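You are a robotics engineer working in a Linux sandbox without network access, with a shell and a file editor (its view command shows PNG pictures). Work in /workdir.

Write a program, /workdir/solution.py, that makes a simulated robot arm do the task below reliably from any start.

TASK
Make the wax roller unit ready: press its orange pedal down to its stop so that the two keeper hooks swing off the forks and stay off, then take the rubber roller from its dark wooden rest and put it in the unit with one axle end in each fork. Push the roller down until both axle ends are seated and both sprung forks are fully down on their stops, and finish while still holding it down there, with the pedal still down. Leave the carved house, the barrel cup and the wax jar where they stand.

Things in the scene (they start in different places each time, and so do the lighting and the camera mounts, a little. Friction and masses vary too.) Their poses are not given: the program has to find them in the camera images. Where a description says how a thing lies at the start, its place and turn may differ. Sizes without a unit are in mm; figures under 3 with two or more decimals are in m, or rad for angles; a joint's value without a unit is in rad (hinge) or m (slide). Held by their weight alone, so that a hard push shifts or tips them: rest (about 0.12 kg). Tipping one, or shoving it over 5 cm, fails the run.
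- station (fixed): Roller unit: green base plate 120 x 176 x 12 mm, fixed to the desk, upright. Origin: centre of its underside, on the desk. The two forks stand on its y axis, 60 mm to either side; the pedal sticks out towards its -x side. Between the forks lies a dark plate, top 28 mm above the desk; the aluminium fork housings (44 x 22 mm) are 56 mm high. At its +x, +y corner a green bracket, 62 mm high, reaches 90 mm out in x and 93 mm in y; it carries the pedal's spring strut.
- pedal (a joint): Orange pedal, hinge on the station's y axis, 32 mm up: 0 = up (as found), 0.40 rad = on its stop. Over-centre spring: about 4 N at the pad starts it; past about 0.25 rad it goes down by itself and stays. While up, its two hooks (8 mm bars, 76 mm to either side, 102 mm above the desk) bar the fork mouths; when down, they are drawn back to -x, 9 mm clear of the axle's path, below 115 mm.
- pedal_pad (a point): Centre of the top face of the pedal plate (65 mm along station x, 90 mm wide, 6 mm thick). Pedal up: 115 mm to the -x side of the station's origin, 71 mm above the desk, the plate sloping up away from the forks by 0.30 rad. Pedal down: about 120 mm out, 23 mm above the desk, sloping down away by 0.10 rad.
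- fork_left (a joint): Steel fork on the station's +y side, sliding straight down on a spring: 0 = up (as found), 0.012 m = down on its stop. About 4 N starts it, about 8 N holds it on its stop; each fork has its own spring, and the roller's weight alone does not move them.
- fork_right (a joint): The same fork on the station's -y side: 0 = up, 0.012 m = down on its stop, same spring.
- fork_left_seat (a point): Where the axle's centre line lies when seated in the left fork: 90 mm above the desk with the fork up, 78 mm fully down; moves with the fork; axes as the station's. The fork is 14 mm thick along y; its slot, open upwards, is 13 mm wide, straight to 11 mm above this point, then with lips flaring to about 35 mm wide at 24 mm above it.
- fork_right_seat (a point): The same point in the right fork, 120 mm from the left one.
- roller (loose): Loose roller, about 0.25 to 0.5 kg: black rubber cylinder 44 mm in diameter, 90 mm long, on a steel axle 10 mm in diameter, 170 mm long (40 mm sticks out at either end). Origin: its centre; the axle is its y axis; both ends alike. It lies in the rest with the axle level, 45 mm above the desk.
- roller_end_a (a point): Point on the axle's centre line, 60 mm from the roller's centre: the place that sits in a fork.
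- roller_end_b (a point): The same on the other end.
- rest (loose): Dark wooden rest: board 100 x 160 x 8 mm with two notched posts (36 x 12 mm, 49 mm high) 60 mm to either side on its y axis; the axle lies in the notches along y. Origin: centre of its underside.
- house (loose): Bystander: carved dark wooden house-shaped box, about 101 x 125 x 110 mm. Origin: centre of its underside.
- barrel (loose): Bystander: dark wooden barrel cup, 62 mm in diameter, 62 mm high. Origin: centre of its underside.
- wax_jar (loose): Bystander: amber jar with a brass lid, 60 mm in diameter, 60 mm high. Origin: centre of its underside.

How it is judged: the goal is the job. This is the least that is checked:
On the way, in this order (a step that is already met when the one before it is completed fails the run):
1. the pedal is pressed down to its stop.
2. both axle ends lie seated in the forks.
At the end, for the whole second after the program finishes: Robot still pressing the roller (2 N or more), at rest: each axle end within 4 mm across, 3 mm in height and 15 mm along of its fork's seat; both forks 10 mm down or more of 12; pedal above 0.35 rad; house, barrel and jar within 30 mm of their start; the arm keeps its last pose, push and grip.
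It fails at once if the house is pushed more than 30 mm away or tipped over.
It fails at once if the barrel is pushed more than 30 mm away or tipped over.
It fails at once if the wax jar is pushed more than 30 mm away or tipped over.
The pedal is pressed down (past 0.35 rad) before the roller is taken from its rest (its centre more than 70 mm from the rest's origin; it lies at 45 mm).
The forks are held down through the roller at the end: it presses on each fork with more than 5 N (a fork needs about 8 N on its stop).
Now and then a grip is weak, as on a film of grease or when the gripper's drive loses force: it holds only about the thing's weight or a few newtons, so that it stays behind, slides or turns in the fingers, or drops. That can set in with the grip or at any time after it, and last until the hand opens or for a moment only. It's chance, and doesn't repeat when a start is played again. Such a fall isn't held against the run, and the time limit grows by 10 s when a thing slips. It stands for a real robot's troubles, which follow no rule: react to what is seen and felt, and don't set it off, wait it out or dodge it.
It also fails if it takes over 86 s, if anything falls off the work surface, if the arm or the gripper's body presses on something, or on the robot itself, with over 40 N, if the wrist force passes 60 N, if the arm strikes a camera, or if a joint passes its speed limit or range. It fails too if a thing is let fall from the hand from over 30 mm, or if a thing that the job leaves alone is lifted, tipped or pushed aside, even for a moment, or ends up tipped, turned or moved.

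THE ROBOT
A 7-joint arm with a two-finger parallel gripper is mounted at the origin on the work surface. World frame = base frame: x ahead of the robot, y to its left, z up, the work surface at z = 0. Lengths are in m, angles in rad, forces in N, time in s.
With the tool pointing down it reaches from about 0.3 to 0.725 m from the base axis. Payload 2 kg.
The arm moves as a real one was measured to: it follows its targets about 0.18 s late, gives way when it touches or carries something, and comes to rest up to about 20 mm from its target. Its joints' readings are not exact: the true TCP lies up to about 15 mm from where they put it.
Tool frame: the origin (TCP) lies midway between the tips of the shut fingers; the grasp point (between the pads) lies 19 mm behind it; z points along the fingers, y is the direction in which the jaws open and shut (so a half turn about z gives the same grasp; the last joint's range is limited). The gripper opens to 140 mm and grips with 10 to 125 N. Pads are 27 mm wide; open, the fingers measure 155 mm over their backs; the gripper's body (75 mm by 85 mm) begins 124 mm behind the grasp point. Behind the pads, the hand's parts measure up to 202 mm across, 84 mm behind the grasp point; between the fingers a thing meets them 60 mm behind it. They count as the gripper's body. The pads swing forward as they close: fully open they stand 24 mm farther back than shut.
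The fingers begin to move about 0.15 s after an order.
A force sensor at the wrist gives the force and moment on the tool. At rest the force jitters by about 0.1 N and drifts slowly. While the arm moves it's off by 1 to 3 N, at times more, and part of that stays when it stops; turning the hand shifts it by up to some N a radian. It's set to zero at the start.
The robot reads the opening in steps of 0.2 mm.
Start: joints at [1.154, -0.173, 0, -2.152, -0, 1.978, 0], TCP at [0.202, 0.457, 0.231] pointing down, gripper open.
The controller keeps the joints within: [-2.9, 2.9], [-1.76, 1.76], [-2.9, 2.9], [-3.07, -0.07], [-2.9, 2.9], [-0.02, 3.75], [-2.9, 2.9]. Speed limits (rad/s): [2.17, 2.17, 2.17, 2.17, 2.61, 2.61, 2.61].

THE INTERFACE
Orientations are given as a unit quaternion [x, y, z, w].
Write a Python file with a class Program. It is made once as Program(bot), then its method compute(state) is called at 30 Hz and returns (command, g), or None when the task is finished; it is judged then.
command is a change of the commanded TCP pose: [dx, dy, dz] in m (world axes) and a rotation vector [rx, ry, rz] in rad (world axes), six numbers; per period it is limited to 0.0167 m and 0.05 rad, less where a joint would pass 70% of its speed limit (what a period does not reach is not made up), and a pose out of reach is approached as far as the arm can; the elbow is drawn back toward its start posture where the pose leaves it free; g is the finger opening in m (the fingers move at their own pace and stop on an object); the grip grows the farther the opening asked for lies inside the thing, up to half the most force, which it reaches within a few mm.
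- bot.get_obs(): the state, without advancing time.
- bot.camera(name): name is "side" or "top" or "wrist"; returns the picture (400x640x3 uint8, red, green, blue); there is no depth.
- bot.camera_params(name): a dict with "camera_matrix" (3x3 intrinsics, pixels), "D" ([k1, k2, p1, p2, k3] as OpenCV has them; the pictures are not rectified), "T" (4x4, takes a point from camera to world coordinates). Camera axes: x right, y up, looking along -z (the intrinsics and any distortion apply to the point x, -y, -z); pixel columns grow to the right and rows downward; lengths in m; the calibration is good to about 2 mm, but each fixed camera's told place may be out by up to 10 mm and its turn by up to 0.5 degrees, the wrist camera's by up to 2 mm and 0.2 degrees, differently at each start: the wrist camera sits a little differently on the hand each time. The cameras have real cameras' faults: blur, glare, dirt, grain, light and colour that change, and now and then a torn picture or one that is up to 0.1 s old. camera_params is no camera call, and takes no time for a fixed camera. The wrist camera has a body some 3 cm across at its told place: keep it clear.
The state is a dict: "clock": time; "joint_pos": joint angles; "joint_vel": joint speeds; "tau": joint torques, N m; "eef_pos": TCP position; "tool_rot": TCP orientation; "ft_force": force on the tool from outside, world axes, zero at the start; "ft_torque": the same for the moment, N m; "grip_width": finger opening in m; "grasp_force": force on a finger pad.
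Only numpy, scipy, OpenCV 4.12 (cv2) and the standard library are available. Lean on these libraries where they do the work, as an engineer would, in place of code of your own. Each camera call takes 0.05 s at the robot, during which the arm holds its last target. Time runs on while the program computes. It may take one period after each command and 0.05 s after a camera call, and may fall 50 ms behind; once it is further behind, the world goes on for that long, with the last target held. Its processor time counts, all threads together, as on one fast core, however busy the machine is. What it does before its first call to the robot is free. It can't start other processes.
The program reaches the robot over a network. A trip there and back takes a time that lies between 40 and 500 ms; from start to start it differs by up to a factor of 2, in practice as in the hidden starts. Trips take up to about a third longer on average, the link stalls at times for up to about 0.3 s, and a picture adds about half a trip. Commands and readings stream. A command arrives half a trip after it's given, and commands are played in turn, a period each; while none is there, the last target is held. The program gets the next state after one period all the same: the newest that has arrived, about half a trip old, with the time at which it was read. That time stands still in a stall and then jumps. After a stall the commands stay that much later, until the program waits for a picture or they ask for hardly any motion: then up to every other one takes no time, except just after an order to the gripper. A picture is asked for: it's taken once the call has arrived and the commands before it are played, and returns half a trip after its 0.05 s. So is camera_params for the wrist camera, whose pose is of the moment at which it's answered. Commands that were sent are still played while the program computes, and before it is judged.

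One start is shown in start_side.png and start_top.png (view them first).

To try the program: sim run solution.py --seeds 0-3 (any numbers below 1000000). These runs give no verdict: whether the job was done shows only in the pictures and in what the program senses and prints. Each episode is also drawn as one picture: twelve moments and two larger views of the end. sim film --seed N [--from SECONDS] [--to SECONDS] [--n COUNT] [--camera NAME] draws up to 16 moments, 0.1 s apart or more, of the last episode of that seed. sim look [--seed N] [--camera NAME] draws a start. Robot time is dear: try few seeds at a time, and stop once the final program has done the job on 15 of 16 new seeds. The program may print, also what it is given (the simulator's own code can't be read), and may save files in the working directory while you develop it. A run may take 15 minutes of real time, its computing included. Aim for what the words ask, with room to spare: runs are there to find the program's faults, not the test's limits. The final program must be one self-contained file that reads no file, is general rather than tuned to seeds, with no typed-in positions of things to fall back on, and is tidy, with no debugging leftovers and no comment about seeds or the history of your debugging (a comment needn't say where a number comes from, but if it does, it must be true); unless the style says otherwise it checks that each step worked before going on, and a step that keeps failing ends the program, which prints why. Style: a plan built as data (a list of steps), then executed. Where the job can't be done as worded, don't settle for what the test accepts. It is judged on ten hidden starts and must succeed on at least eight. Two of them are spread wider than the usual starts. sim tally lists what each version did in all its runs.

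View /workdir/start_side.png

View /workdir/start_top.png

```bash
cd /workdir; ls -la; sim --help; sim run --help; sim look --help; sim film --help; nproc; python3 -c "import cv2,scipy,numpy;print(cv2.__version__,scipy.__version__,numpy.__version__)"; pip list 2>/dev/null
```

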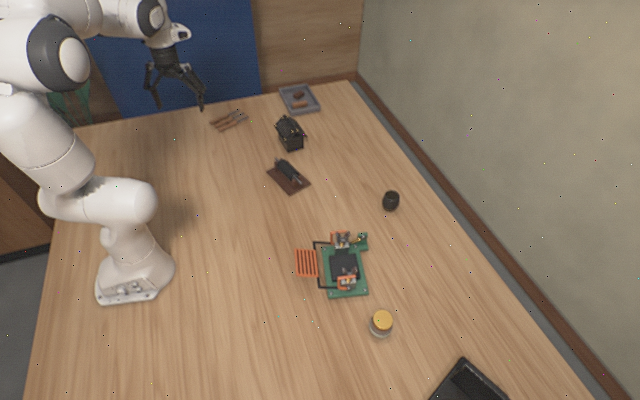

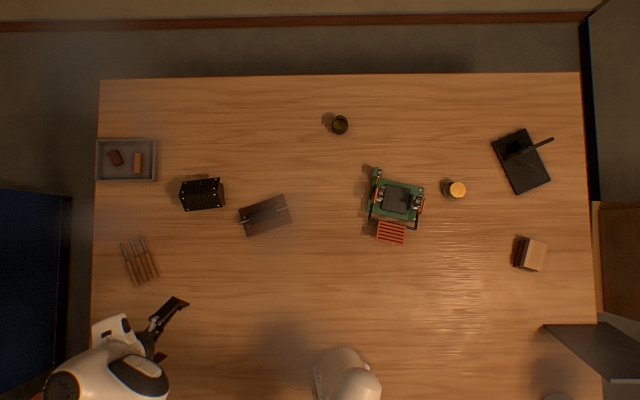

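```text
total 696
drwxr-xr-x  3 agent agent   4096 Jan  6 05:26 .
drwxr-xr-x 23 root  root    4096 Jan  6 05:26 ..
drwxr-xr-x  2 agent agent   4096 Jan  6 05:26 pics
-rw-r--r--  1 agent agent 373492 Jan  1  1970 start_side.png
-rw-r--r--  1 agent agent 320825 Jan  1  1970 start_top.png
usage: sim [-h] {run,look,film,tally} ...

positional arguments:
  {run,look,film,tally}

options:
  -h, --help            show this help message and exit
usage: sim run [-h] [--seeds SEEDS] [--film] program

positional arguments:
  program

options:
  -h, --help     show this help message and exit
  --seeds SEEDS
  --film
usage: sim look [-h] [--seed SEED] [--camera CAMERA]

options:
  -h, --help       show this help message and exit
  --seed SEED
  --camera CAMERA
usage: sim film [-h] [--seed SEED] [--from START] [--to STOP] [--n N]
                [--camera CAMERA]

options:
  -h, --help       show this help message and exit
  --seed SEED
  --from START
  --to STOP
  --n N
  --camera CAMERA
4
4.12.0 1.16.1 2.3.5
```

```bash
cd /workdir; for s in 0 1 2 3 4 5 6 7 8 9 10 11; do sim look --seed $s --camera top; done; sim look --seed 0 --camera wrist; sim look --seed 0 --camera side; ls pics; sim tally
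```

```text
picture: /workdir/pics/look_1.png
picture: /workdir/pics/look_2.png
picture: /workdir/pics/look_3.png
picture: /workdir/pics/look_4.png
picture: /workdir/pics/look_5.png
picture: /workdir/pics/look_6.png
picture: /workdir/pics/look_7.png
picture: /workdir/pics/look_8.png
picture: /workdir/pics/look_9.png
picture: /workdir/pics/look_10.png
picture: /workdir/pics/look_11.png
picture: /workdir/pics/look_12.png
picture: /workdir/pics/look_13.png
picture: /workdir/pics/look_14.png
look_1.png
look_10.png
look_11.png
look_12.png
look_13.png
look_14.png
look_2.png
look_3.png
look_4.png
look_5.png
look_6.png
look_7.png
look_8.png
look_9.png
no runs yet
```

```bash
cd /workdir; python3 -c "
import cv2,numpy as np
im=[cv2.imread(f'pics/look_{i}.png') for i in range(1,15)]
print([i.shape for i in im])
cv2.imwrite('m.png',np.vstack([np.hstack(im[r*3:r*3+3]) for r in range(4)]))
cv2.imwrite('m2.png',np.hstack(im[12:]))"
```

View /workdir/m.png

View /workdir/m2.png

```text
[(400, 640, 3), (400, 640, 3), (400, 640, 3), (400, 640, 3), (400, 640, 3), (400, 640, 3), (400, 640, 3), (400, 640, 3), (400, 640, 3), (400, 640, 3), (400, 640, 3), (400, 640, 3), (400, 640, 3), (400, 640, 3)]
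```

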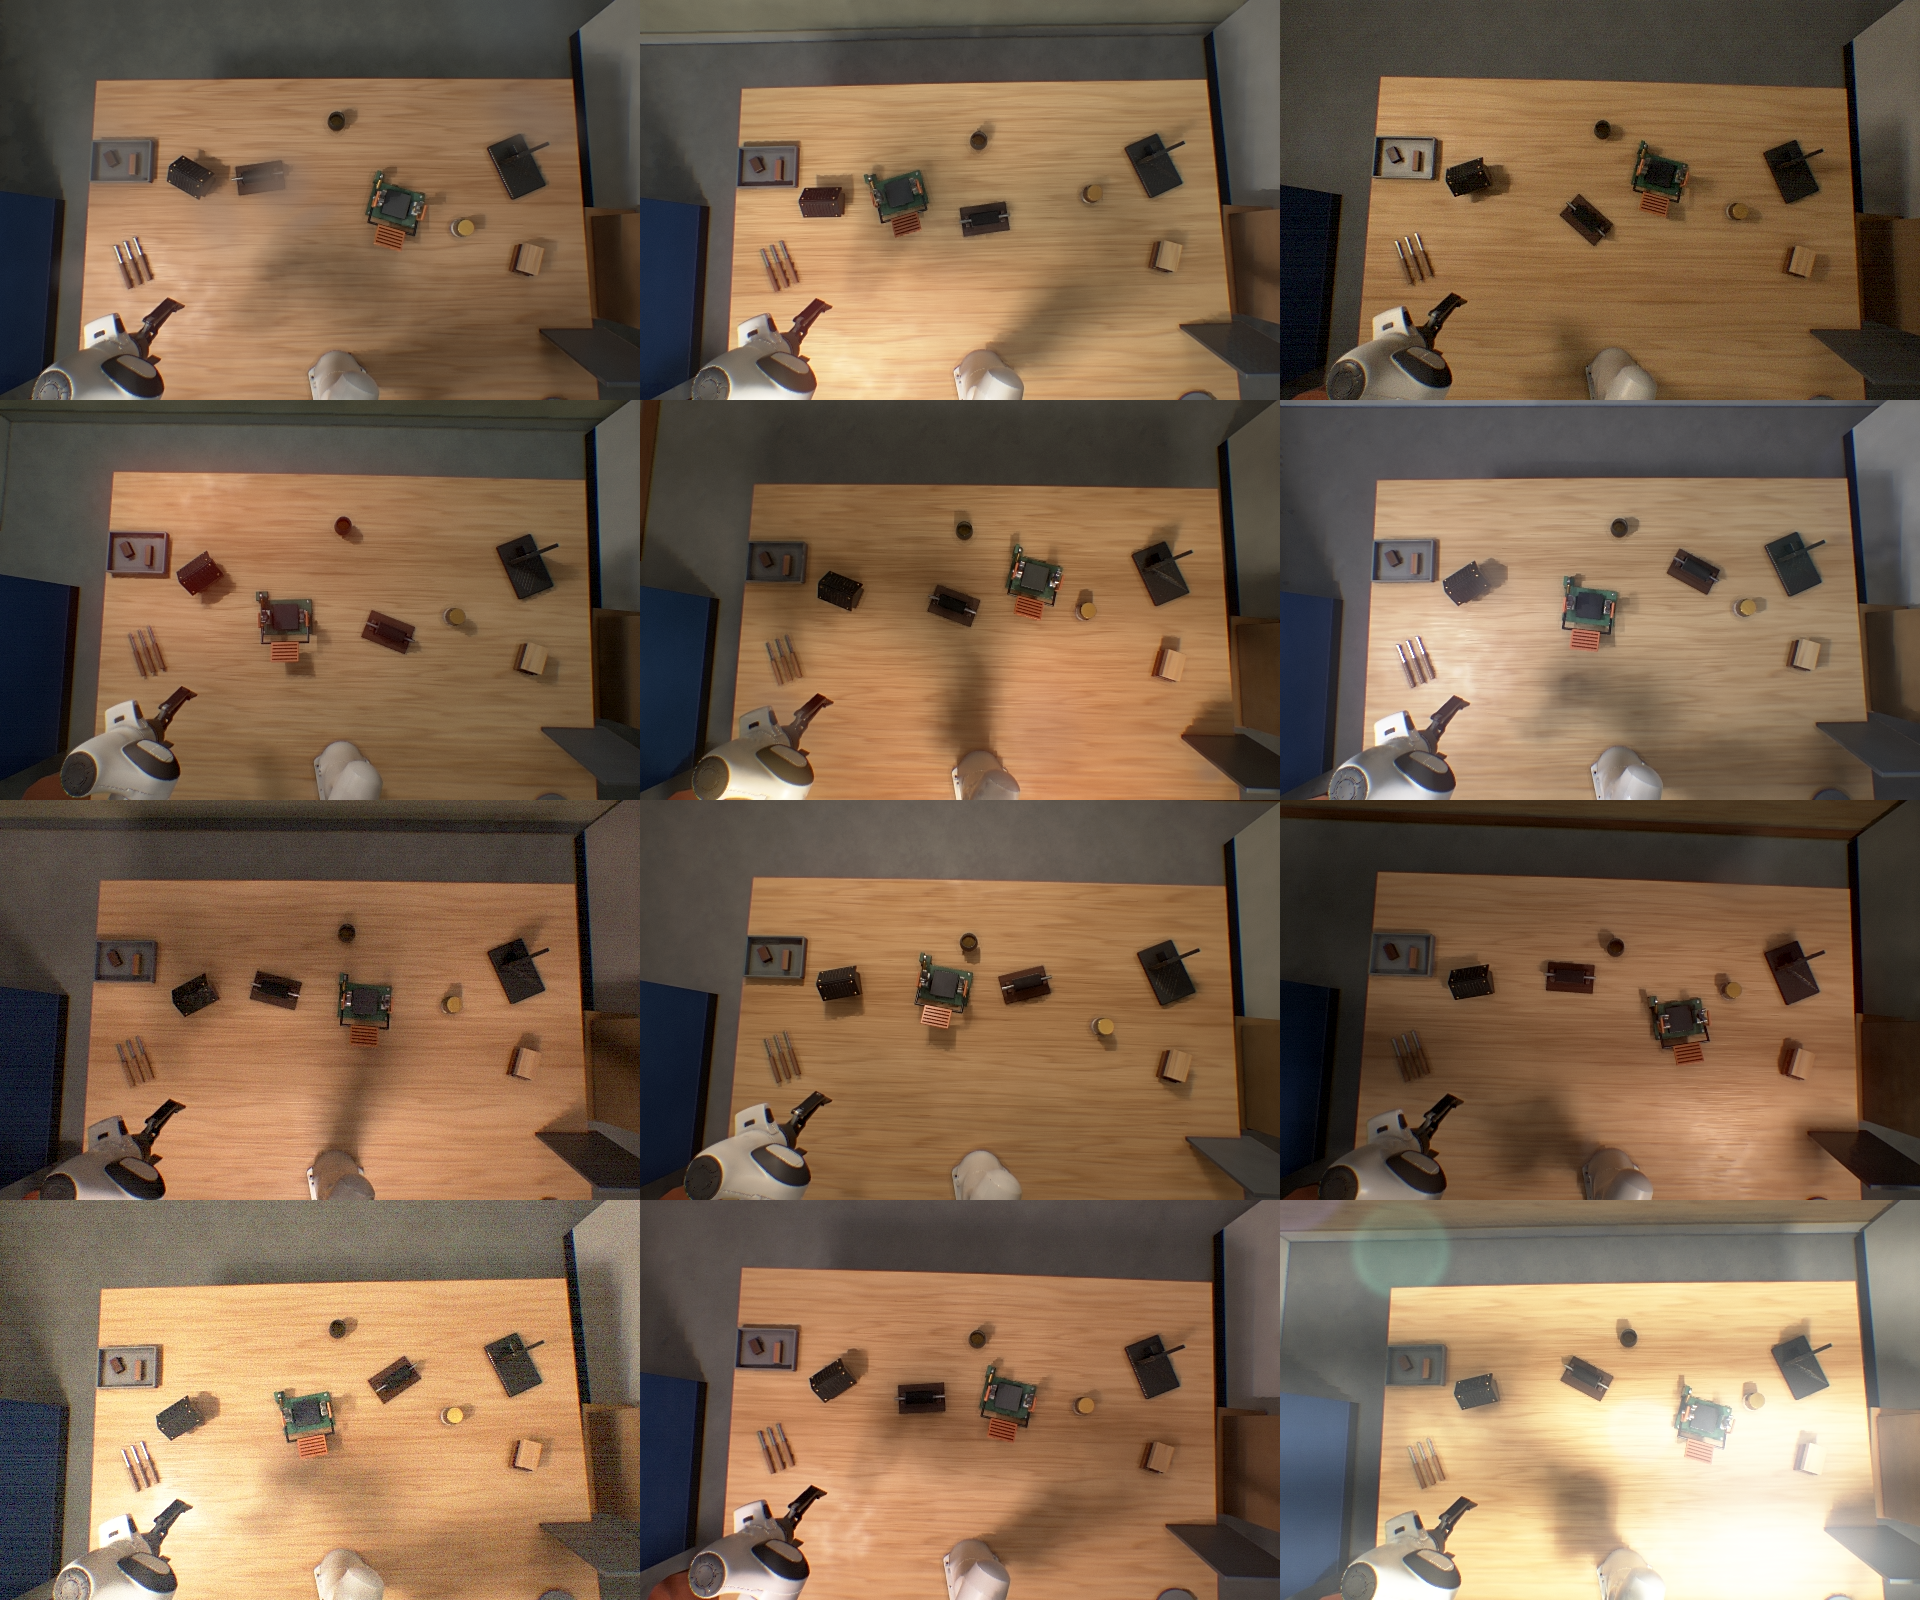

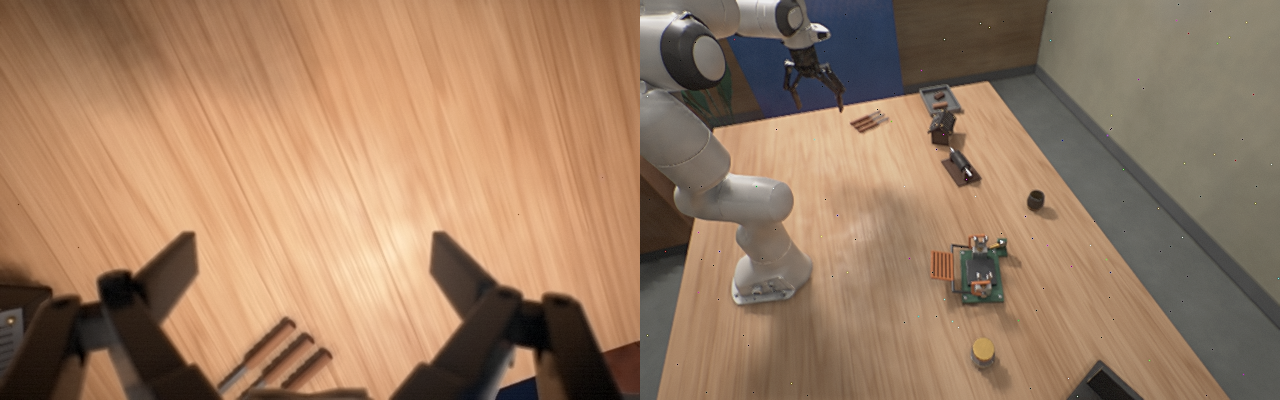

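```bash
cd /workdir; mkdir -p dev data; cat > dev/probe.py <<'E'
import numpy as np, pickle, time
np.set_printoptions(precision=4,suppress=True,linewidth=150)
class Program:
    def __init__(s,bot):
        s.bot=bot
        print(bot.get_obs())
        d={}
        for n in ['top','side','wrist']:
            t=bot.get_obs()['clock']
            p=bot.camera_params(n); print(n,p)
            t1=bot.get_obs()['clock']
            d[n]=(bot.camera(n),p); print(t,t1,bot.get_obs()['clock'])
        d['s']=bot.get_obs()
        pickle.dump(d,open('/workdir/data/probe.pkl','wb'))
        s.k=0
    def compute(s,st):
        s.k+=1
        print(s.k,round(st['clock'],3),st['eef_pos'],st['ft_force'],st['grip_width'])
        if s.k>70: return None
        return np.array([0.005*(5<s.k<=25),0,0,0,0,0]),0.14 if s.k<5 else 0.0
E
sim run dev/probe.py --seeds 0
```

```text
seed 0: ran (4.8 s)
  peaks (forces smoothed over 0.04 s; joint_speed as a share of its limit): {'wrist_N': 1.26, 'joint_speed': 0.12}
  printed:
    {'clock': 0.0, 'joint_pos': array([ 1.154 , -0.1719,  0.    , -2.1535, -0.    ,  1.9785,  0.    ]), 'joint_vel': array([-0.0011, -0.0005, -0.0009, -0.0003,  0.0007,  0.0012, -0.0001]), 'tau': array([ -0.029 , -26.0234,  -0.1536,  24.2139,   0.6486,   2.6312,   0.0411]), 'eef_pos': array([0.2021, 0.4564, 0.2296]), 'tool_rot': array([ 0.8381,  0.5455, -0.0013,  0.0009]), 'ft_force': array([0., 0., 0.]), 'ft_torque': array([-0.0043, -0.0028, -0.0065]), 'grasp_force': 0.0, 'grip_width': 0.139957}
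    top {'camera_matrix': array([[360.0944,   0.    , 323.3778],
           [  0.    , 359.6389, 199.7389],
           [  0.    ,   0.    ,   1.    ]]), 'D': array([-0.0562,  0.0644,  0.0006,  0.0008, -0.0208]), 'T': array([[-0.0102,  0.9949, -0.1004,  0.4497],
           [-0.9999, -0.01  ,  0.0027,  0.046 ],
           [ 0.0017,  0.1004,  0.9949,  1.2173],
           [ 0.    ,  0.    ,  0.    ,  1.    ]])}
    0.0 0.0 0.1917
    side {'camera_matrix': array([[344.2389,   0.    , 319.5   ],
           [  0.    , 344.2389, 199.5   ],
           [  0.    ,   0.    ,   1.    ]]), 'D': array([-0.,  0.,  0.,  0.,  0.]), 'T': array([[ 0.9461,  0.2408, -0.2167,  0.3146],
           [-0.324 ,  0.7067, -0.629 , -0.6707],
           [ 0.0017,  0.6653,  0.7466,  0.9269],
           [ 0.    ,  0.    ,  0.    ,  1.    ]])}
    0.1917 0.1917 0.5167
    wrist {'camera_matrix': array([[358.9333,   0.    , 319.5   ],
           [  0.    , 359.7222, 199.5   ],
           [  0.    ,   0.    ,   1.    ]]), 'D': array([-0.0602,  0.06  ,  0.    ,  0.    ,  0.    ]), 'T': array([[-0.9139, -0.3937, -0.0984,  0.165 ],
           [ 0.4058, -0.8874, -0.2188,  0.3843],
           [-0.0012, -0.2399,  0.9708,  0.4538],
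           [ 0.    ,  0.    ,  0.    ,  1.    ]])}
    0.5167 0.675 0.9667
    1 0.967 [0.2021 0.4564 0.2296] [-0.0537 -0.221   0.0478] 0.139957
    2 1.0 [0.2021 0.4564 0.2296] [ 0.0252 -0.0496 -0.0935] 0.139957
    3 1.033 [0.2021 0.4564 0.2296] [ 0.0427 -0.0174  0.0614] 0.139957
    4 1.083 [0.2021 0.4564 0.2296] [ 0.0108 -0.1079 -0.0304] 0.139957
    5 1.125 [0.2021 0.4564 0.2296] [-0.0711 -0.1081 -0.0214] 0.139957
    6 1.158 [0.2021 0.4564 0.2296] [-0.0318 -0.2105 -0.0912] 0.139957
    7 1.192 [0.2021 0.4564 0.2296] [-0.103  -0.155   0.0323] 0.139957
    8 1.2 [0.2021 0.4564 0.2296] [ 0.0701  0.0254 -0.1104] 0.139957
    9 1.233 [0.2021 0.4564 0.2296] [-0.0684 -0.1557 -0.1491] 0.139957
    10 1.283 [0.2021 0.4564 0.2296] [ 0.1008 -0.1102 -0.0363] 0.139957
    11 1.325 [0.2021 0.4564 0.2296] [ 0.0137 -0.1159 -0.0488] 0.139957
    12 1.35 [0.2021 0.4564 0.2296] [ 0.0995 -0.2277  0.058 ] 0.139957
    13 1.383 [0.2021 0.4564 0.2296] [-0.0616 -0.0973 -0.0028] 0.139957
    14 1.425 [0.2022 0.4563 0.2296] [-0.1286  0.2853 -0.2849] 0.139092
    15 1.433 [0.2022 0.4563 0.2296] [-0.3271  0.0908 -0.0903] 0.137708
    16 1.467 [0.2027 0.4561 0.2295] [-0.6965  0.4067 -0.1972] 0.130096
    17 1.517 [0.2042 0.4554 0.2292] [-0.8396  0.9882 -0.1685] 0.11764000000000001
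    18 1.533 [0.205  0.455  0.2291] [-1.6595  0.7197 -0.3413] 0.113488
    19 1.567 [0.2071 0.4542 0.2287] [-1.4761  0.3513 -0.3187] 0.105184
    20 1.608 [0.2105 0.4532 0.2282] [-0.816   0.9639  0.0127] 0.094804
    21 1.65 [0.2148 0.4522 0.2278] [-0.4781  0.6724  0.069 ] 0.084251
    22 1.683 [0.2189 0.4516 0.2276] [-1.0634 -0.0467 -0.535 ] 0.075947
    23 1.708 [0.2221 0.4511 0.2275] [-0.1809  0.1838 -0.4596] 0.069719
    24 1.725 [0.2245 0.4509 0.2274] [-0.1849  0.5953 -0.6247] 0.065567
    25 1.783 [0.2331 0.4502 0.2273] [-1.6448  0.3509 -0.4431] 0.051035000000000004
    26 1.8 [0.2357 0.45   0.2273] [-0.741   0.2135 -0.4401] 0.046883
    27 1.833 [0.2409 0.4499 0.2273] [-0.1763  0.1319 -0.116 ] 0.038406
    28 1.883 [0.2489 0.4498 0.2272] [ 0.3708 -0.2729 -0.3873] 0.02595
    29 1.892 [0.2502 0.4498 0.2272] [0.9247 0.0285 0.1952] 0.023874
    30 1.925 [0.2555 0.4498 0.2271] [ 1.0475  0.2826 -0.1494] 0.01557
    31 1.983 [0.2648 0.4501 0.227 ] [ 0.0846 -0.3722  0.0427] 0.00173
    32 2.025 [0.2713 0.4503 0.2268] [ 0.5961  0.2844 -0.5328] 0.000173
    33 2.033 [0.2726 0.4504 0.2268] [0.8414 0.4148 0.085 ] 0.0
    34 2.067 [0.2777 0.4506 0.2267] [ 0.1062 -0.5769 -0.4617] 0.0
    35 2.125 [0.2863 0.4511 0.2264] [0.2485 0.198  0.1263] 0.0
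    36 2.15 [0.2894 0.4513 0.2262] [ 0.6736  0.5653 -0.3314] 0.0
    37 2.175 [0.2921 0.4515 0.226 ] [0.5409 0.0418 0.0266] 0.0
    38 2.208 [0.2949 0.4517 0.2256] [ 0.0761 -0.0067  0.1154] 0.0
    39 2.25 [0.2972 0.4521 0.2251] [ 1.0334 -0.0487  0.1982] 0.0
    40 2.283 [0.2982 0.4526 0.2247] [ 0.7746  0.3701 -0.0308] 0.0
    41 2.325 [0.2988 0.4531 0.2244] [ 0.267   0.394  -0.0885] 0.0
    42 2.358 [0.2989 0.4535 0.2242] [-0.1332  0.4872 -0.5614] 0.0
    43 2.375 [0.299  0.4536 0.2242] [-0.2797  0.0551 -0.4536] 0.0
    44 2.417 [0.2991 0.4539 0.2242] [-0.1007  0.1311 -0.5656] 0.0
    45 2.45 [0.2991 0.4539 0.2243] [-0.2577  0.1811 -0.3399] 0.0
    46 2.483 [0.2991 0.4541 0.2244] [-0.1525 -0.0374 -0.259 ] 0.0
    47 2.517 [0.2992 0.4542 0.2245] [-0.1571 -0.1798 -0.2696] 0.0
    48 2.542 [0.2992 0.4543 0.2246] [-0.3055 -0.0687 -0.2016] 0.0
    49 2.567 [0.2992 0.4543 0.2247] [ 0.0336 -0.1992 -0.0486] 0.0
    50 2.625 [0.2991 0.4545 0.2248] [ 0.1531 -0.213  -0.1725] 0.0
    51 2.658 [0.299  0.4546 0.2249] [ 0.1211  0.0212 -0.0931] 0.0
    52 2.683 [0.299  0.4547 0.2249] [ 0.0322 -0.0653 -0.2685] 0.0
    53 2.717 [0.2989 0.4548 0.2249] [ 0.0604  0.2978 -0.4041] 0.0
    54 2.758 [0.2987 0.4549 0.2249] [ 0.1053  0.1302 -0.4092] 0.0
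    55 2.792 [0.2986 0.4549 0.2249] [ 0.0777  0.1585 -0.2774] 0.0
    56 2.825 [0.2985 0.455  0.2249] [-0.0399 -0.0054 -0.1826] 0.0
    57 2.85 [0.2984 0.455  0.2249] [-0.09   -0.2645 -0.1396] 0.0
    58 2.883 [0.2984 0.4551 0.2249] [-0.0128 -0.2358 -0.1325] 0.0
    59 2.925 [0.2982 0.4552 0.2249] [ 0.313  -0.1012 -0.2789] 0.0
    60 2.958 [0.2982 0.4552 0.2249] [ 0.0945  0.1117 -0.084 ] 0.0
    61 2.967 [0.2981 0.4553 0.2249] [0.0745 0.106  0.1514] 0.0
    62 3.0 [0.2981 0.4553 0.2249] [ 0.0595 -0.2791 -0.0989] 0.0
    63 3.05 [0.298  0.4553 0.2249] [ 0.1924 -0.0107 -0.18  ] 0.0
    64 3.092 [0.298  0.4553 0.2249] [ 0.2075  0.1897 -0.1602] 0.0
    65 3.117 [0.298  0.4553 0.2249] [ 0.3099 -0.0776 -0.268 ] 0.0
    66 3.15 [0.2981 0.4553 0.2249] [ 0.2867 -0.0056 -0.4857] 0.0
    67 3.183 [0.2981 0.4553 0.2249] [ 0.1896 -0.0604 -0.3375] 0.0
    68 3.225 [0.2981 0.4553 0.2249] [ 0.2924 -0.1378 -0.1259] 0.0
    69 3.258 [0.2981 0.4553 0.2249] [ 0.2594  0.1026 -0.116 ] 0.0
    70 3.283 [0.2982 0.4552 0.2249] [ 0.0846 -0.0327 -0.0529] 0.0
    71 3.3 [0.2982 0.4552 0.2249] [ 0.2185  0.0102 -0.225 ] 0.0
seed 0 drawn, picture: /workdir/pics/film_1_0.png
1 run
```

```bash
cd /workdir; mkdir -p data/top; for i in $(seq 1 12); do cp pics/look_$i.png data/top/$((i-1)).png; done; time (for s in $(seq 12 59); do f=$(sim look --seed $s --camera top | awk '{print $2}'); mv $f data/top/$s.png; done)
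cat > dev/ortho.py <<'E'
import cv2,numpy as np,pickle
d=pickle.load(open('/workdir/data/probe.pkl','rb'))
P=d['top'][1]
def proj(p,X):
    T=p['T']; c=(X-T[:3,3])@T[:3,:3]*[1,-1,-1]
    return cv2.projectPoints(c.reshape(-1,1,3),np.zeros(3),np.zeros(3),p['camera_matrix'],p['D'])[0].reshape(*X.shape[:-1],2)
xs=np.arange(0.9,0.25,-0.004); ys=np.arange(0.6,-0.6,-0.004)
X=np.stack([*np.meshgrid(xs,ys,indexing='ij'),np.full((len(xs),len(ys)),0.02)],-1)
m=proj(P,X).astype(np.float32)
ims=[cv2.remap(cv2.imread(f'/workdir/data/top/{s}.png'),m,None,cv2.INTER_LINEAR) for s in range(60)]
cv2.imwrite('/workdir/m.png',np.vstack([np.hstack(ims[r*6:r*6+6]) for r in range(10)]))
E
python3 dev/ortho.py
```

View /workdir/m.png

```text

real	1m33.633s
user	0m1.304s
sys	0m0.302s
```

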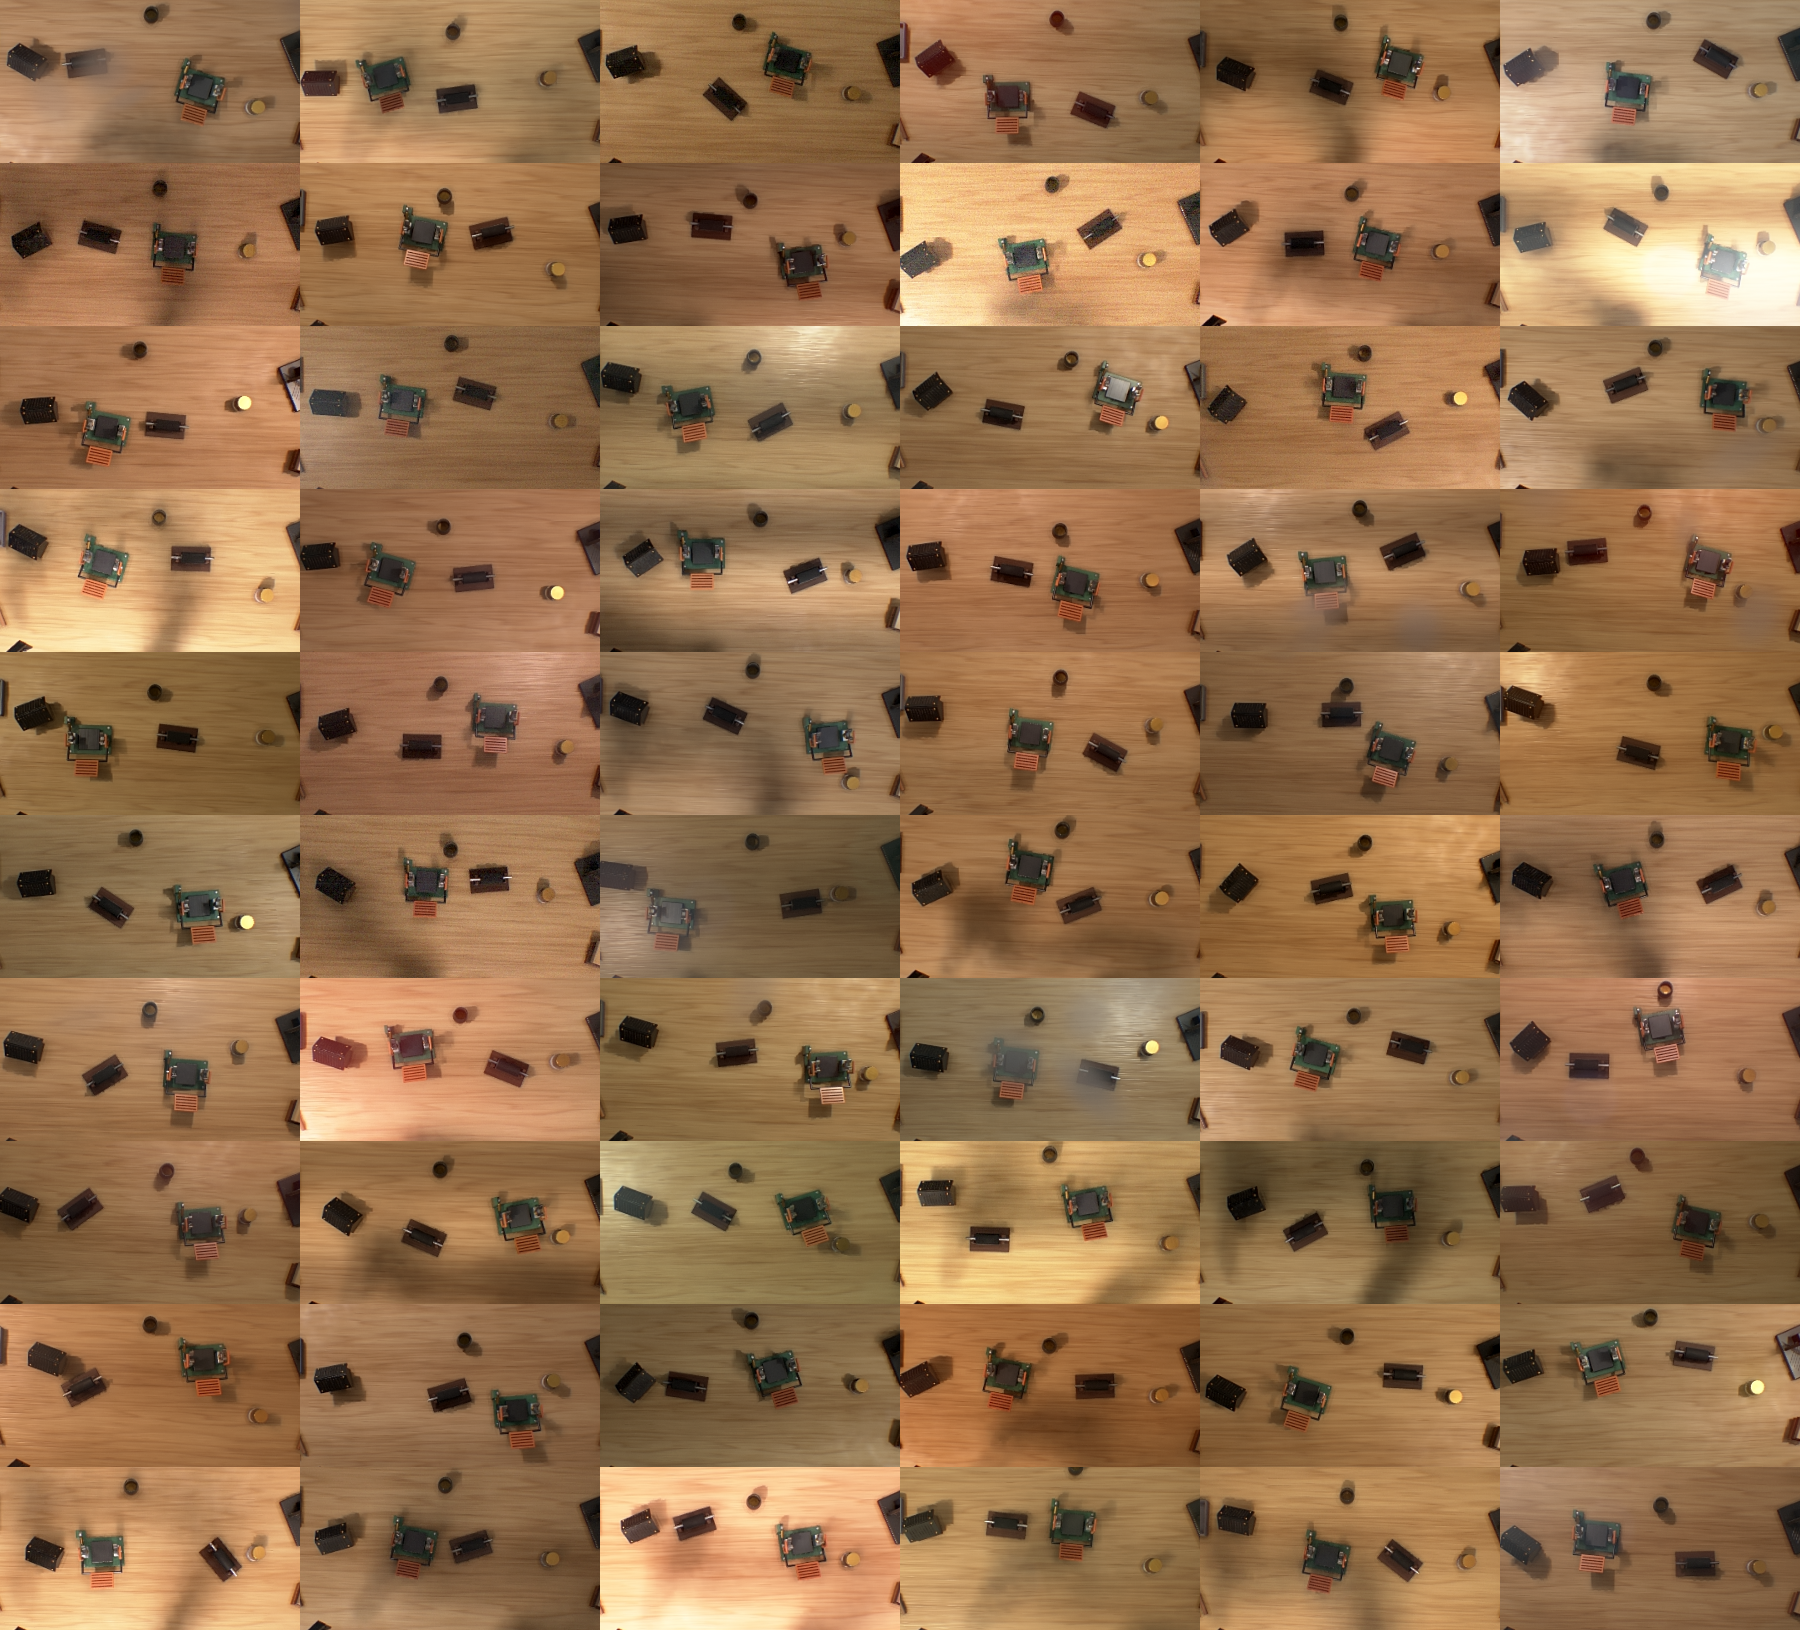

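```bash
cd /workdir; cat > dev/coarse.py <<'E'
import cv2,numpy as np
def proj(p,X):
    T=p['T']; c=(X-T[:3,3])@T[:3,:3]*[1,-1,-1]
    return cv2.projectPoints(c.reshape(-1,1,3),np.zeros(3),np.zeros(3),p['camera_matrix'],p['D'])[0].reshape(*X.shape[:-1],2)
RES=0.004
xs=np.arange(0.15,0.92,RES); ys=np.arange(-0.62,0.62,RES)
def feats(img,P,z):
    X=np.stack([*np.meshgrid(xs,ys,indexing='ij'),np.full((len(xs),len(ys)),z)],-1)
    o=cv2.remap(cv2.GaussianBlur(img,(0,0),0.6),proj(P,X).astype(np.float32),None,cv2.INTER_LINEAR)
    bg=cv2.resize(cv2.medianBlur(cv2.resize(o,None,fx=.25,fy=.25,interpolation=cv2.INTER_AREA),25),o.shape[1::-1])
    r=(o+10.)/(bg+10.)
    l=np.log(r)
    return np.dstack([np.clip(r.mean(2),0,1.2)-1,3*np.clip(l[...,0]-l[...,1],-.4,.4)*0.6]).astype(np.float32),o
ST=[(-.06,.06,-.088,.088,(-.45,-.6)),(.06,.09,.06,.093,(-.45,-.6)),(-.04,.04,-.04,.04,(-.55,-.3)),(-.022,.022,.05,.075,(-.1,0)),(-.022,.022,-.075,-.05,(-.1,0)),(-.15,-.088,-.046,.046,(-.25,.65))]
RE=[(-.05,.05,-.08,.08,(-.55,0)),(-.022,.022,-.045,.045,(-.68,-.2)),(-.004,.004,.047,.085,(-.1,-.2)),(-.004,.004,-.085,-.047,(-.1,-.2))]
def templ(M,yaw,h):
    n=int(h/RES); g=np.arange(-n*2,n*2+2)*RES/2-RES/4; X,Y=np.meshgrid(g,g,indexing='ij')
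    c,s=np.cos(yaw),np.sin(yaw); x,y=c*X+s*Y,-s*X+c*Y
    t=np.zeros(X.shape+(2,),np.float32); m=np.zeros(X.shape,np.float32)
    for a,b,cc,d,v in M:
        t[(x>a)&(x<b)&(y>cc)&(y<d)]=v
        m[(x>a-.025)&(x<b+.025)&(y>cc-.025)&(y<d+.025)]=1
    f=lambda a:cv2.resize(a,None,fx=.5,fy=.5,interpolation=cv2.INTER_AREA)
    t,m=f(t),f(m)
    t=(t-(t*m[...,None]).sum((0,1))/m.sum())*m[...,None]
    return t/np.linalg.norm(t),m,n
def search(F,M,yaws,h):
    best=np.full(F.shape[:2],-1.);by=best.copy()
    for yaw in yaws:
        t,m,n=templ(M,yaw,h)
        num=sum(cv2.filter2D(F[...,k],-1,t[...,k]) for k in range(2))
        mu=cv2.filter2D(F,-1,m); e=cv2.filter2D((F**2).sum(2),-1,m)-(mu**2).sum(2)/m.sum()
        sc=num/np.sqrt(np.maximum(e,0)+m.sum()*0.005)
        by[sc>best]=yaw; best=np.maximum(best,sc)
    out=[]
    for k in range(3):
        i,j=np.unravel_index(best.argmax(),best.shape); out.append((xs[i],ys[j],by[i,j],best[i,j])); best[max(i-20,0):i+20,max(j-20,0):j+20]=-1
    return out
def coarse(img,P):
    F,o=feats(img,P,0.025)
    return search(F,ST,np.radians(np.arange(-180,180,8)),.18),search(F,RE,np.radians(np.arange(-90,90,8)),.13),o
if __name__=='__main__':
    import pickle,time
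    np.set_printoptions(precision=2,suppress=True,linewidth=170)
    P=pickle.load(open('/workdir/data/probe.pkl','rb'))['top'][1]
    for s in range(60):
        t=time.time();a,b,o=coarse(cv2.imread(f'/workdir/data/top/{s}.png')[...,::-1].copy(),P)
        print(s,np.array(a[0]),round(a[1][3],2),np.array(b[0]),np.array(b[1]),round(time.time()-t,2))
E
python3 dev/coarse.py
```

```text
0 [ 0.55 -0.2  -0.21  0.78] 0.53 [0.65 0.26 0.1  0.72] [ 0.65  0.49 -0.45  0.7 ] 1.02
1 [0.6  0.26 0.21 0.8 ] 0.51 [ 0.51 -0.02  0.1   0.92] [0.57 0.51 0.1  0.64] 1.02
2 [ 0.66 -0.15 -0.21  0.75] 0.43 [ 0.51  0.1  -0.73  0.88] [ 0.64  0.49 -0.03  0.66] 1.03
3 [ 0.51  0.16 -0.07  0.53] 0.37 [ 0.69 -0.62 -1.29  0.65] [ 0.46 -0.17 -0.45  0.58] 1.02
4 [ 0.65 -0.2  -0.21  0.75] 0.42 [ 0.55  0.08 -0.31  0.85] [ 0.61  0.46 -0.31  0.79] 1.03
5 [ 0.55  0.08 -0.21  0.79] 0.57 [ 0.67 -0.26 -0.45  0.83] [0.63 0.5  0.52 0.72] 1.04
6 [ 0.57 -0.09 -0.07  0.8 ] 0.47 [ 0.61  0.2  -0.31  0.85] [0.59 0.47 0.52 0.75] 1.03
7 [ 0.62  0.1  -0.21  0.69] 0.37 [ 0.62 -0.16  0.24  0.69] [0.63 0.46 0.1  0.68] 1.03
8 [ 0.51 -0.21  0.21  0.71] 0.44 [0.63 0.49 0.1  0.77] [ 0.65  0.16 -0.03  0.68] 1.04
9 [0.53 0.1  0.21 0.79] 0.52 [ 0.64 -0.2   0.52  0.83] [0.52 0.52 0.52 0.71] 1.04
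10 [ 0.58 -0.1  -0.21  0.78] 0.48 [0.58 0.18 0.1  0.82] [0.65 0.48 0.52 0.79] 1.05
11 [ 0.51 -0.29 -0.21  0.7 ] 0.55 [ 0.65  0.1  -0.45  0.81] [0.61 0.46 0.24 0.63] 1.05
12 [ 0.49  0.17 -0.21  0.81] 0.44 [ 0.5  -0.06 -0.03  0.84] [0.56 0.45 0.1  0.82] 1.03
13 [ 0.61  0.19 -0.21  0.79] 0.59 [ 0.63 -0.1  -0.31  0.86] [ 0.59  0.48 -0.03  0.71] 1.04
14 [0.59 0.24 0.21 0.79] 0.52 [ 0.51 -0.08  0.52  0.87] [ 0.69  0.51 -0.17  0.74] 1.03
15 [ 0.65 -0.26 -0.21  0.48] 0.38 [ 0.55  0.19 -0.17  0.84] [0.63 0.48 0.66 0.8 ] 1.03
16 [ 0.66  0.03 -0.07  0.74] 0.42 [ 0.48 -0.14  0.52  0.82] [0.58 0.5  0.8  0.69] 1.02
17 [ 0.63 -0.3  -0.07  0.81] 0.44 [0.67 0.1  0.38 0.86] [ 0.6   0.48 -0.73  0.76] 1.05
18 [ 0.61  0.18 -0.35  0.81] 0.43 [ 0.62 -0.16 -0.03  0.86] [ 0.69  0.49 -0.45  0.8 ] 1.07
19 [ 0.57  0.24 -0.35  0.81] 0.45 [ 0.55 -0.09  0.1   0.87] [0.63 0.52 0.1  0.76] 1.1
20 [ 0.65  0.18 -0.07  0.73] 0.47 [ 0.55 -0.22  0.38  0.88] [0.63 0.42 0.66 0.65] 1.06
21 [ 0.53 -0.1  -0.21  0.8 ] 0.41 [ 0.57  0.15 -0.17  0.74] [0.63 0.49 0.1  0.7 ] 1.07
22 [0.57 0.1  0.07 0.69] 0.38 [ 0.65 -0.21  0.38  0.83] [0.63 0.4  0.52 0.71] 1.1
23 [ 0.61 -0.23 -0.21  0.54] 0.37 [0.61 0.44 0.1  0.62] [0.65 0.25 0.1  0.59] 1.11
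24 [ 0.55  0.24 -0.07  0.76] 0.45 [ 0.56 -0.11 -0.17  0.81] [0.65 0.45 0.1  0.71] 1.11
25 [ 0.64 -0.18 -0.07  0.71] 0.44 [ 0.53  0.12 -0.03  0.79] [0.61 0.45 0.24 0.72] 1.14
26 [ 0.56 -0.31  0.07  0.76] 0.49 [ 0.65  0.1  -0.45  0.91] [ 0.67  0.48 -0.31  0.78] 1.08
27 [ 0.57  0.08 -0.07  0.73] 0.4 [ 0.5  -0.22 -0.45  0.68] [0.67 0.5  0.1  0.66] 1.08
28 [ 0.51 -0.16 -0.35  0.73] 0.51 [ 0.65  0.04 -0.03  0.82] [ 0.65  0.4  -0.03  0.77] 1.07
29 [ 0.54 -0.31 -0.07  0.81] 0.46 [ 0.5   0.05 -0.31  0.83] [ 0.74 -0.62 -0.03  0.63] 1.07
30 [ 0.54 -0.19  0.07  0.76] 0.44 [ 0.53  0.16 -0.59  0.84] [0.63 0.46 0.1  0.84] 1.06
31 [ 0.63  0.1  -0.07  0.74] 0.42 [ 0.65 -0.16  0.1   0.79] [ 0.62  0.46 -0.59  0.75] 1.08
32 [ 0.51  0.31 -0.21  0.66] 0.6 [ 0.55 -0.2   0.1   0.87] [ 0.65  0.51 -0.17  0.66] 1.08
33 [ 0.69  0.08 -0.21  0.77] 0.44 [ 0.54 -0.12  0.38  0.86] [0.61 0.47 0.52 0.77] 1.04
34 [ 0.5  -0.17  0.07  0.76] 0.43 [0.61 0.08 0.24 0.85] [0.62 0.45 0.8  0.79] 1.0
35 [0.64 0.1  0.21 0.77] 0.43 [ 0.64  0.47 -0.45  0.82] [ 0.63 -0.28  0.38  0.79] 1.02
36 [ 0.51 -0.14 -0.07  0.79] 0.49 [0.51 0.18 0.52 0.88] [ 0.62  0.5  -0.31  0.78] 1.02
37 [0.63 0.14 0.07 0.56] 0.42 [ 0.69 -0.61 -1.15  0.68] [ 0.54 -0.22 -0.31  0.62] 1.06
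38 [ 0.54 -0.31  0.07  0.59] 0.35 [ 0.68  0.44 -0.31  0.78] [0.6  0.06 0.1  0.76] 1.06
39 [ 0.56  0.13 -0.21  0.7 ] 0.5 [ 0.58  0.48 -0.17  0.76] [ 0.51 -0.19 -0.17  0.76] 1.06
40 [ 0.59  0.14 -0.35  0.8 ] 0.47 [ 0.62 -0.23 -0.31  0.81] [ 0.6   0.43 -0.31  0.72] 1.01
41 [ 0.7  -0.04  0.21  0.57] 0.41 [ 0.55  0.24 -0.03  0.87] [0.64 0.49 0.8  0.68] 1.04
42 [ 0.57 -0.2   0.07  0.69] 0.38 [0.63 0.28 0.66 0.74] [ 0.64  0.52 -0.31  0.7 ] 1.1
43 [ 0.6  -0.28  0.21  0.79] 0.43 [ 0.51  0.11 -0.45  0.87] [ 0.6   0.43 -0.59  0.79] 1.05
44 [ 0.63 -0.21  0.35  0.83] 0.53 [ 0.62  0.14 -0.45  0.87] [ 0.65  0.46 -0.31  0.76] 1.05
45 [ 0.65 -0.14  0.21  0.78] 0.49 [ 0.51  0.24 -0.03  0.85] [0.69 0.44 0.1  0.78] 1.03
46 [ 0.64 -0.17  0.07  0.8 ] 0.5 [0.54 0.18 0.52 0.85] [0.65 0.41 0.38 0.77] 1.06
47 [ 0.58 -0.18 -0.21  0.75] 0.44 [0.69 0.19 0.38 0.69] [ 0.75 -0.62 -0.31  0.62] 1.05
48 [ 0.68 -0.21  0.07  0.78] 0.46 [ 0.68  0.4  -0.31  0.77] [0.57 0.26 0.52 0.75] 1.03
49 [ 0.47 -0.26  0.07  0.81] 0.45 [0.54 0.   0.24 0.81] [0.6  0.46 0.1  0.68] 1.02
50 [ 0.63 -0.1   0.35  0.8 ] 0.46 [ 0.57  0.26 -0.17  0.78] [0.58 0.47 0.8  0.68] 1.03
51 [ 0.62  0.17 -0.21  0.78] 0.48 [ 0.57 -0.18 -0.03  0.82] [0.6  0.52 0.38 0.71] 1.03
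52 [ 0.54  0.17 -0.35  0.83] 0.44 [ 0.61 -0.21 -0.03  0.86] [ 0.55  0.5  -0.45  0.83] 1.02
53 [0.68 0.19 0.21 0.75] 0.43 [0.65 0.52 0.38 0.8 ] [ 0.69 -0.17 -0.17  0.77] 1.07
54 [0.56 0.19 0.07 0.81] 0.44 [ 0.55  0.42 -0.31  0.79] [ 0.53 -0.28 -0.87  0.75] 1.06
55 [ 0.6   0.14 -0.21  0.81] 0.49 [ 0.58 -0.08  0.24  0.87] [0.62 0.46 0.38 0.75] 1.01
56 [ 0.6  -0.2   0.21  0.79] 0.45 [0.67 0.22 0.24 0.8 ] [0.67 0.43 0.38 0.73] 1.02
57 [ 0.67 -0.09 -0.07  0.77] 0.48 [ 0.67  0.17 -0.03  0.83] [0.67 0.5  0.38 0.68] 1.02
58 [ 0.55  0.1  -0.21  0.81] 0.45 [ 0.53 -0.2  -0.73  0.84] [ 0.69  0.45 -0.17  0.77] 1.03
59 [ 0.63  0.21 -0.07  0.75] 0.56 [ 0.51 -0.18 -0.03  0.82] [ 0.58  0.52 -0.73  0.61] 1.01
```

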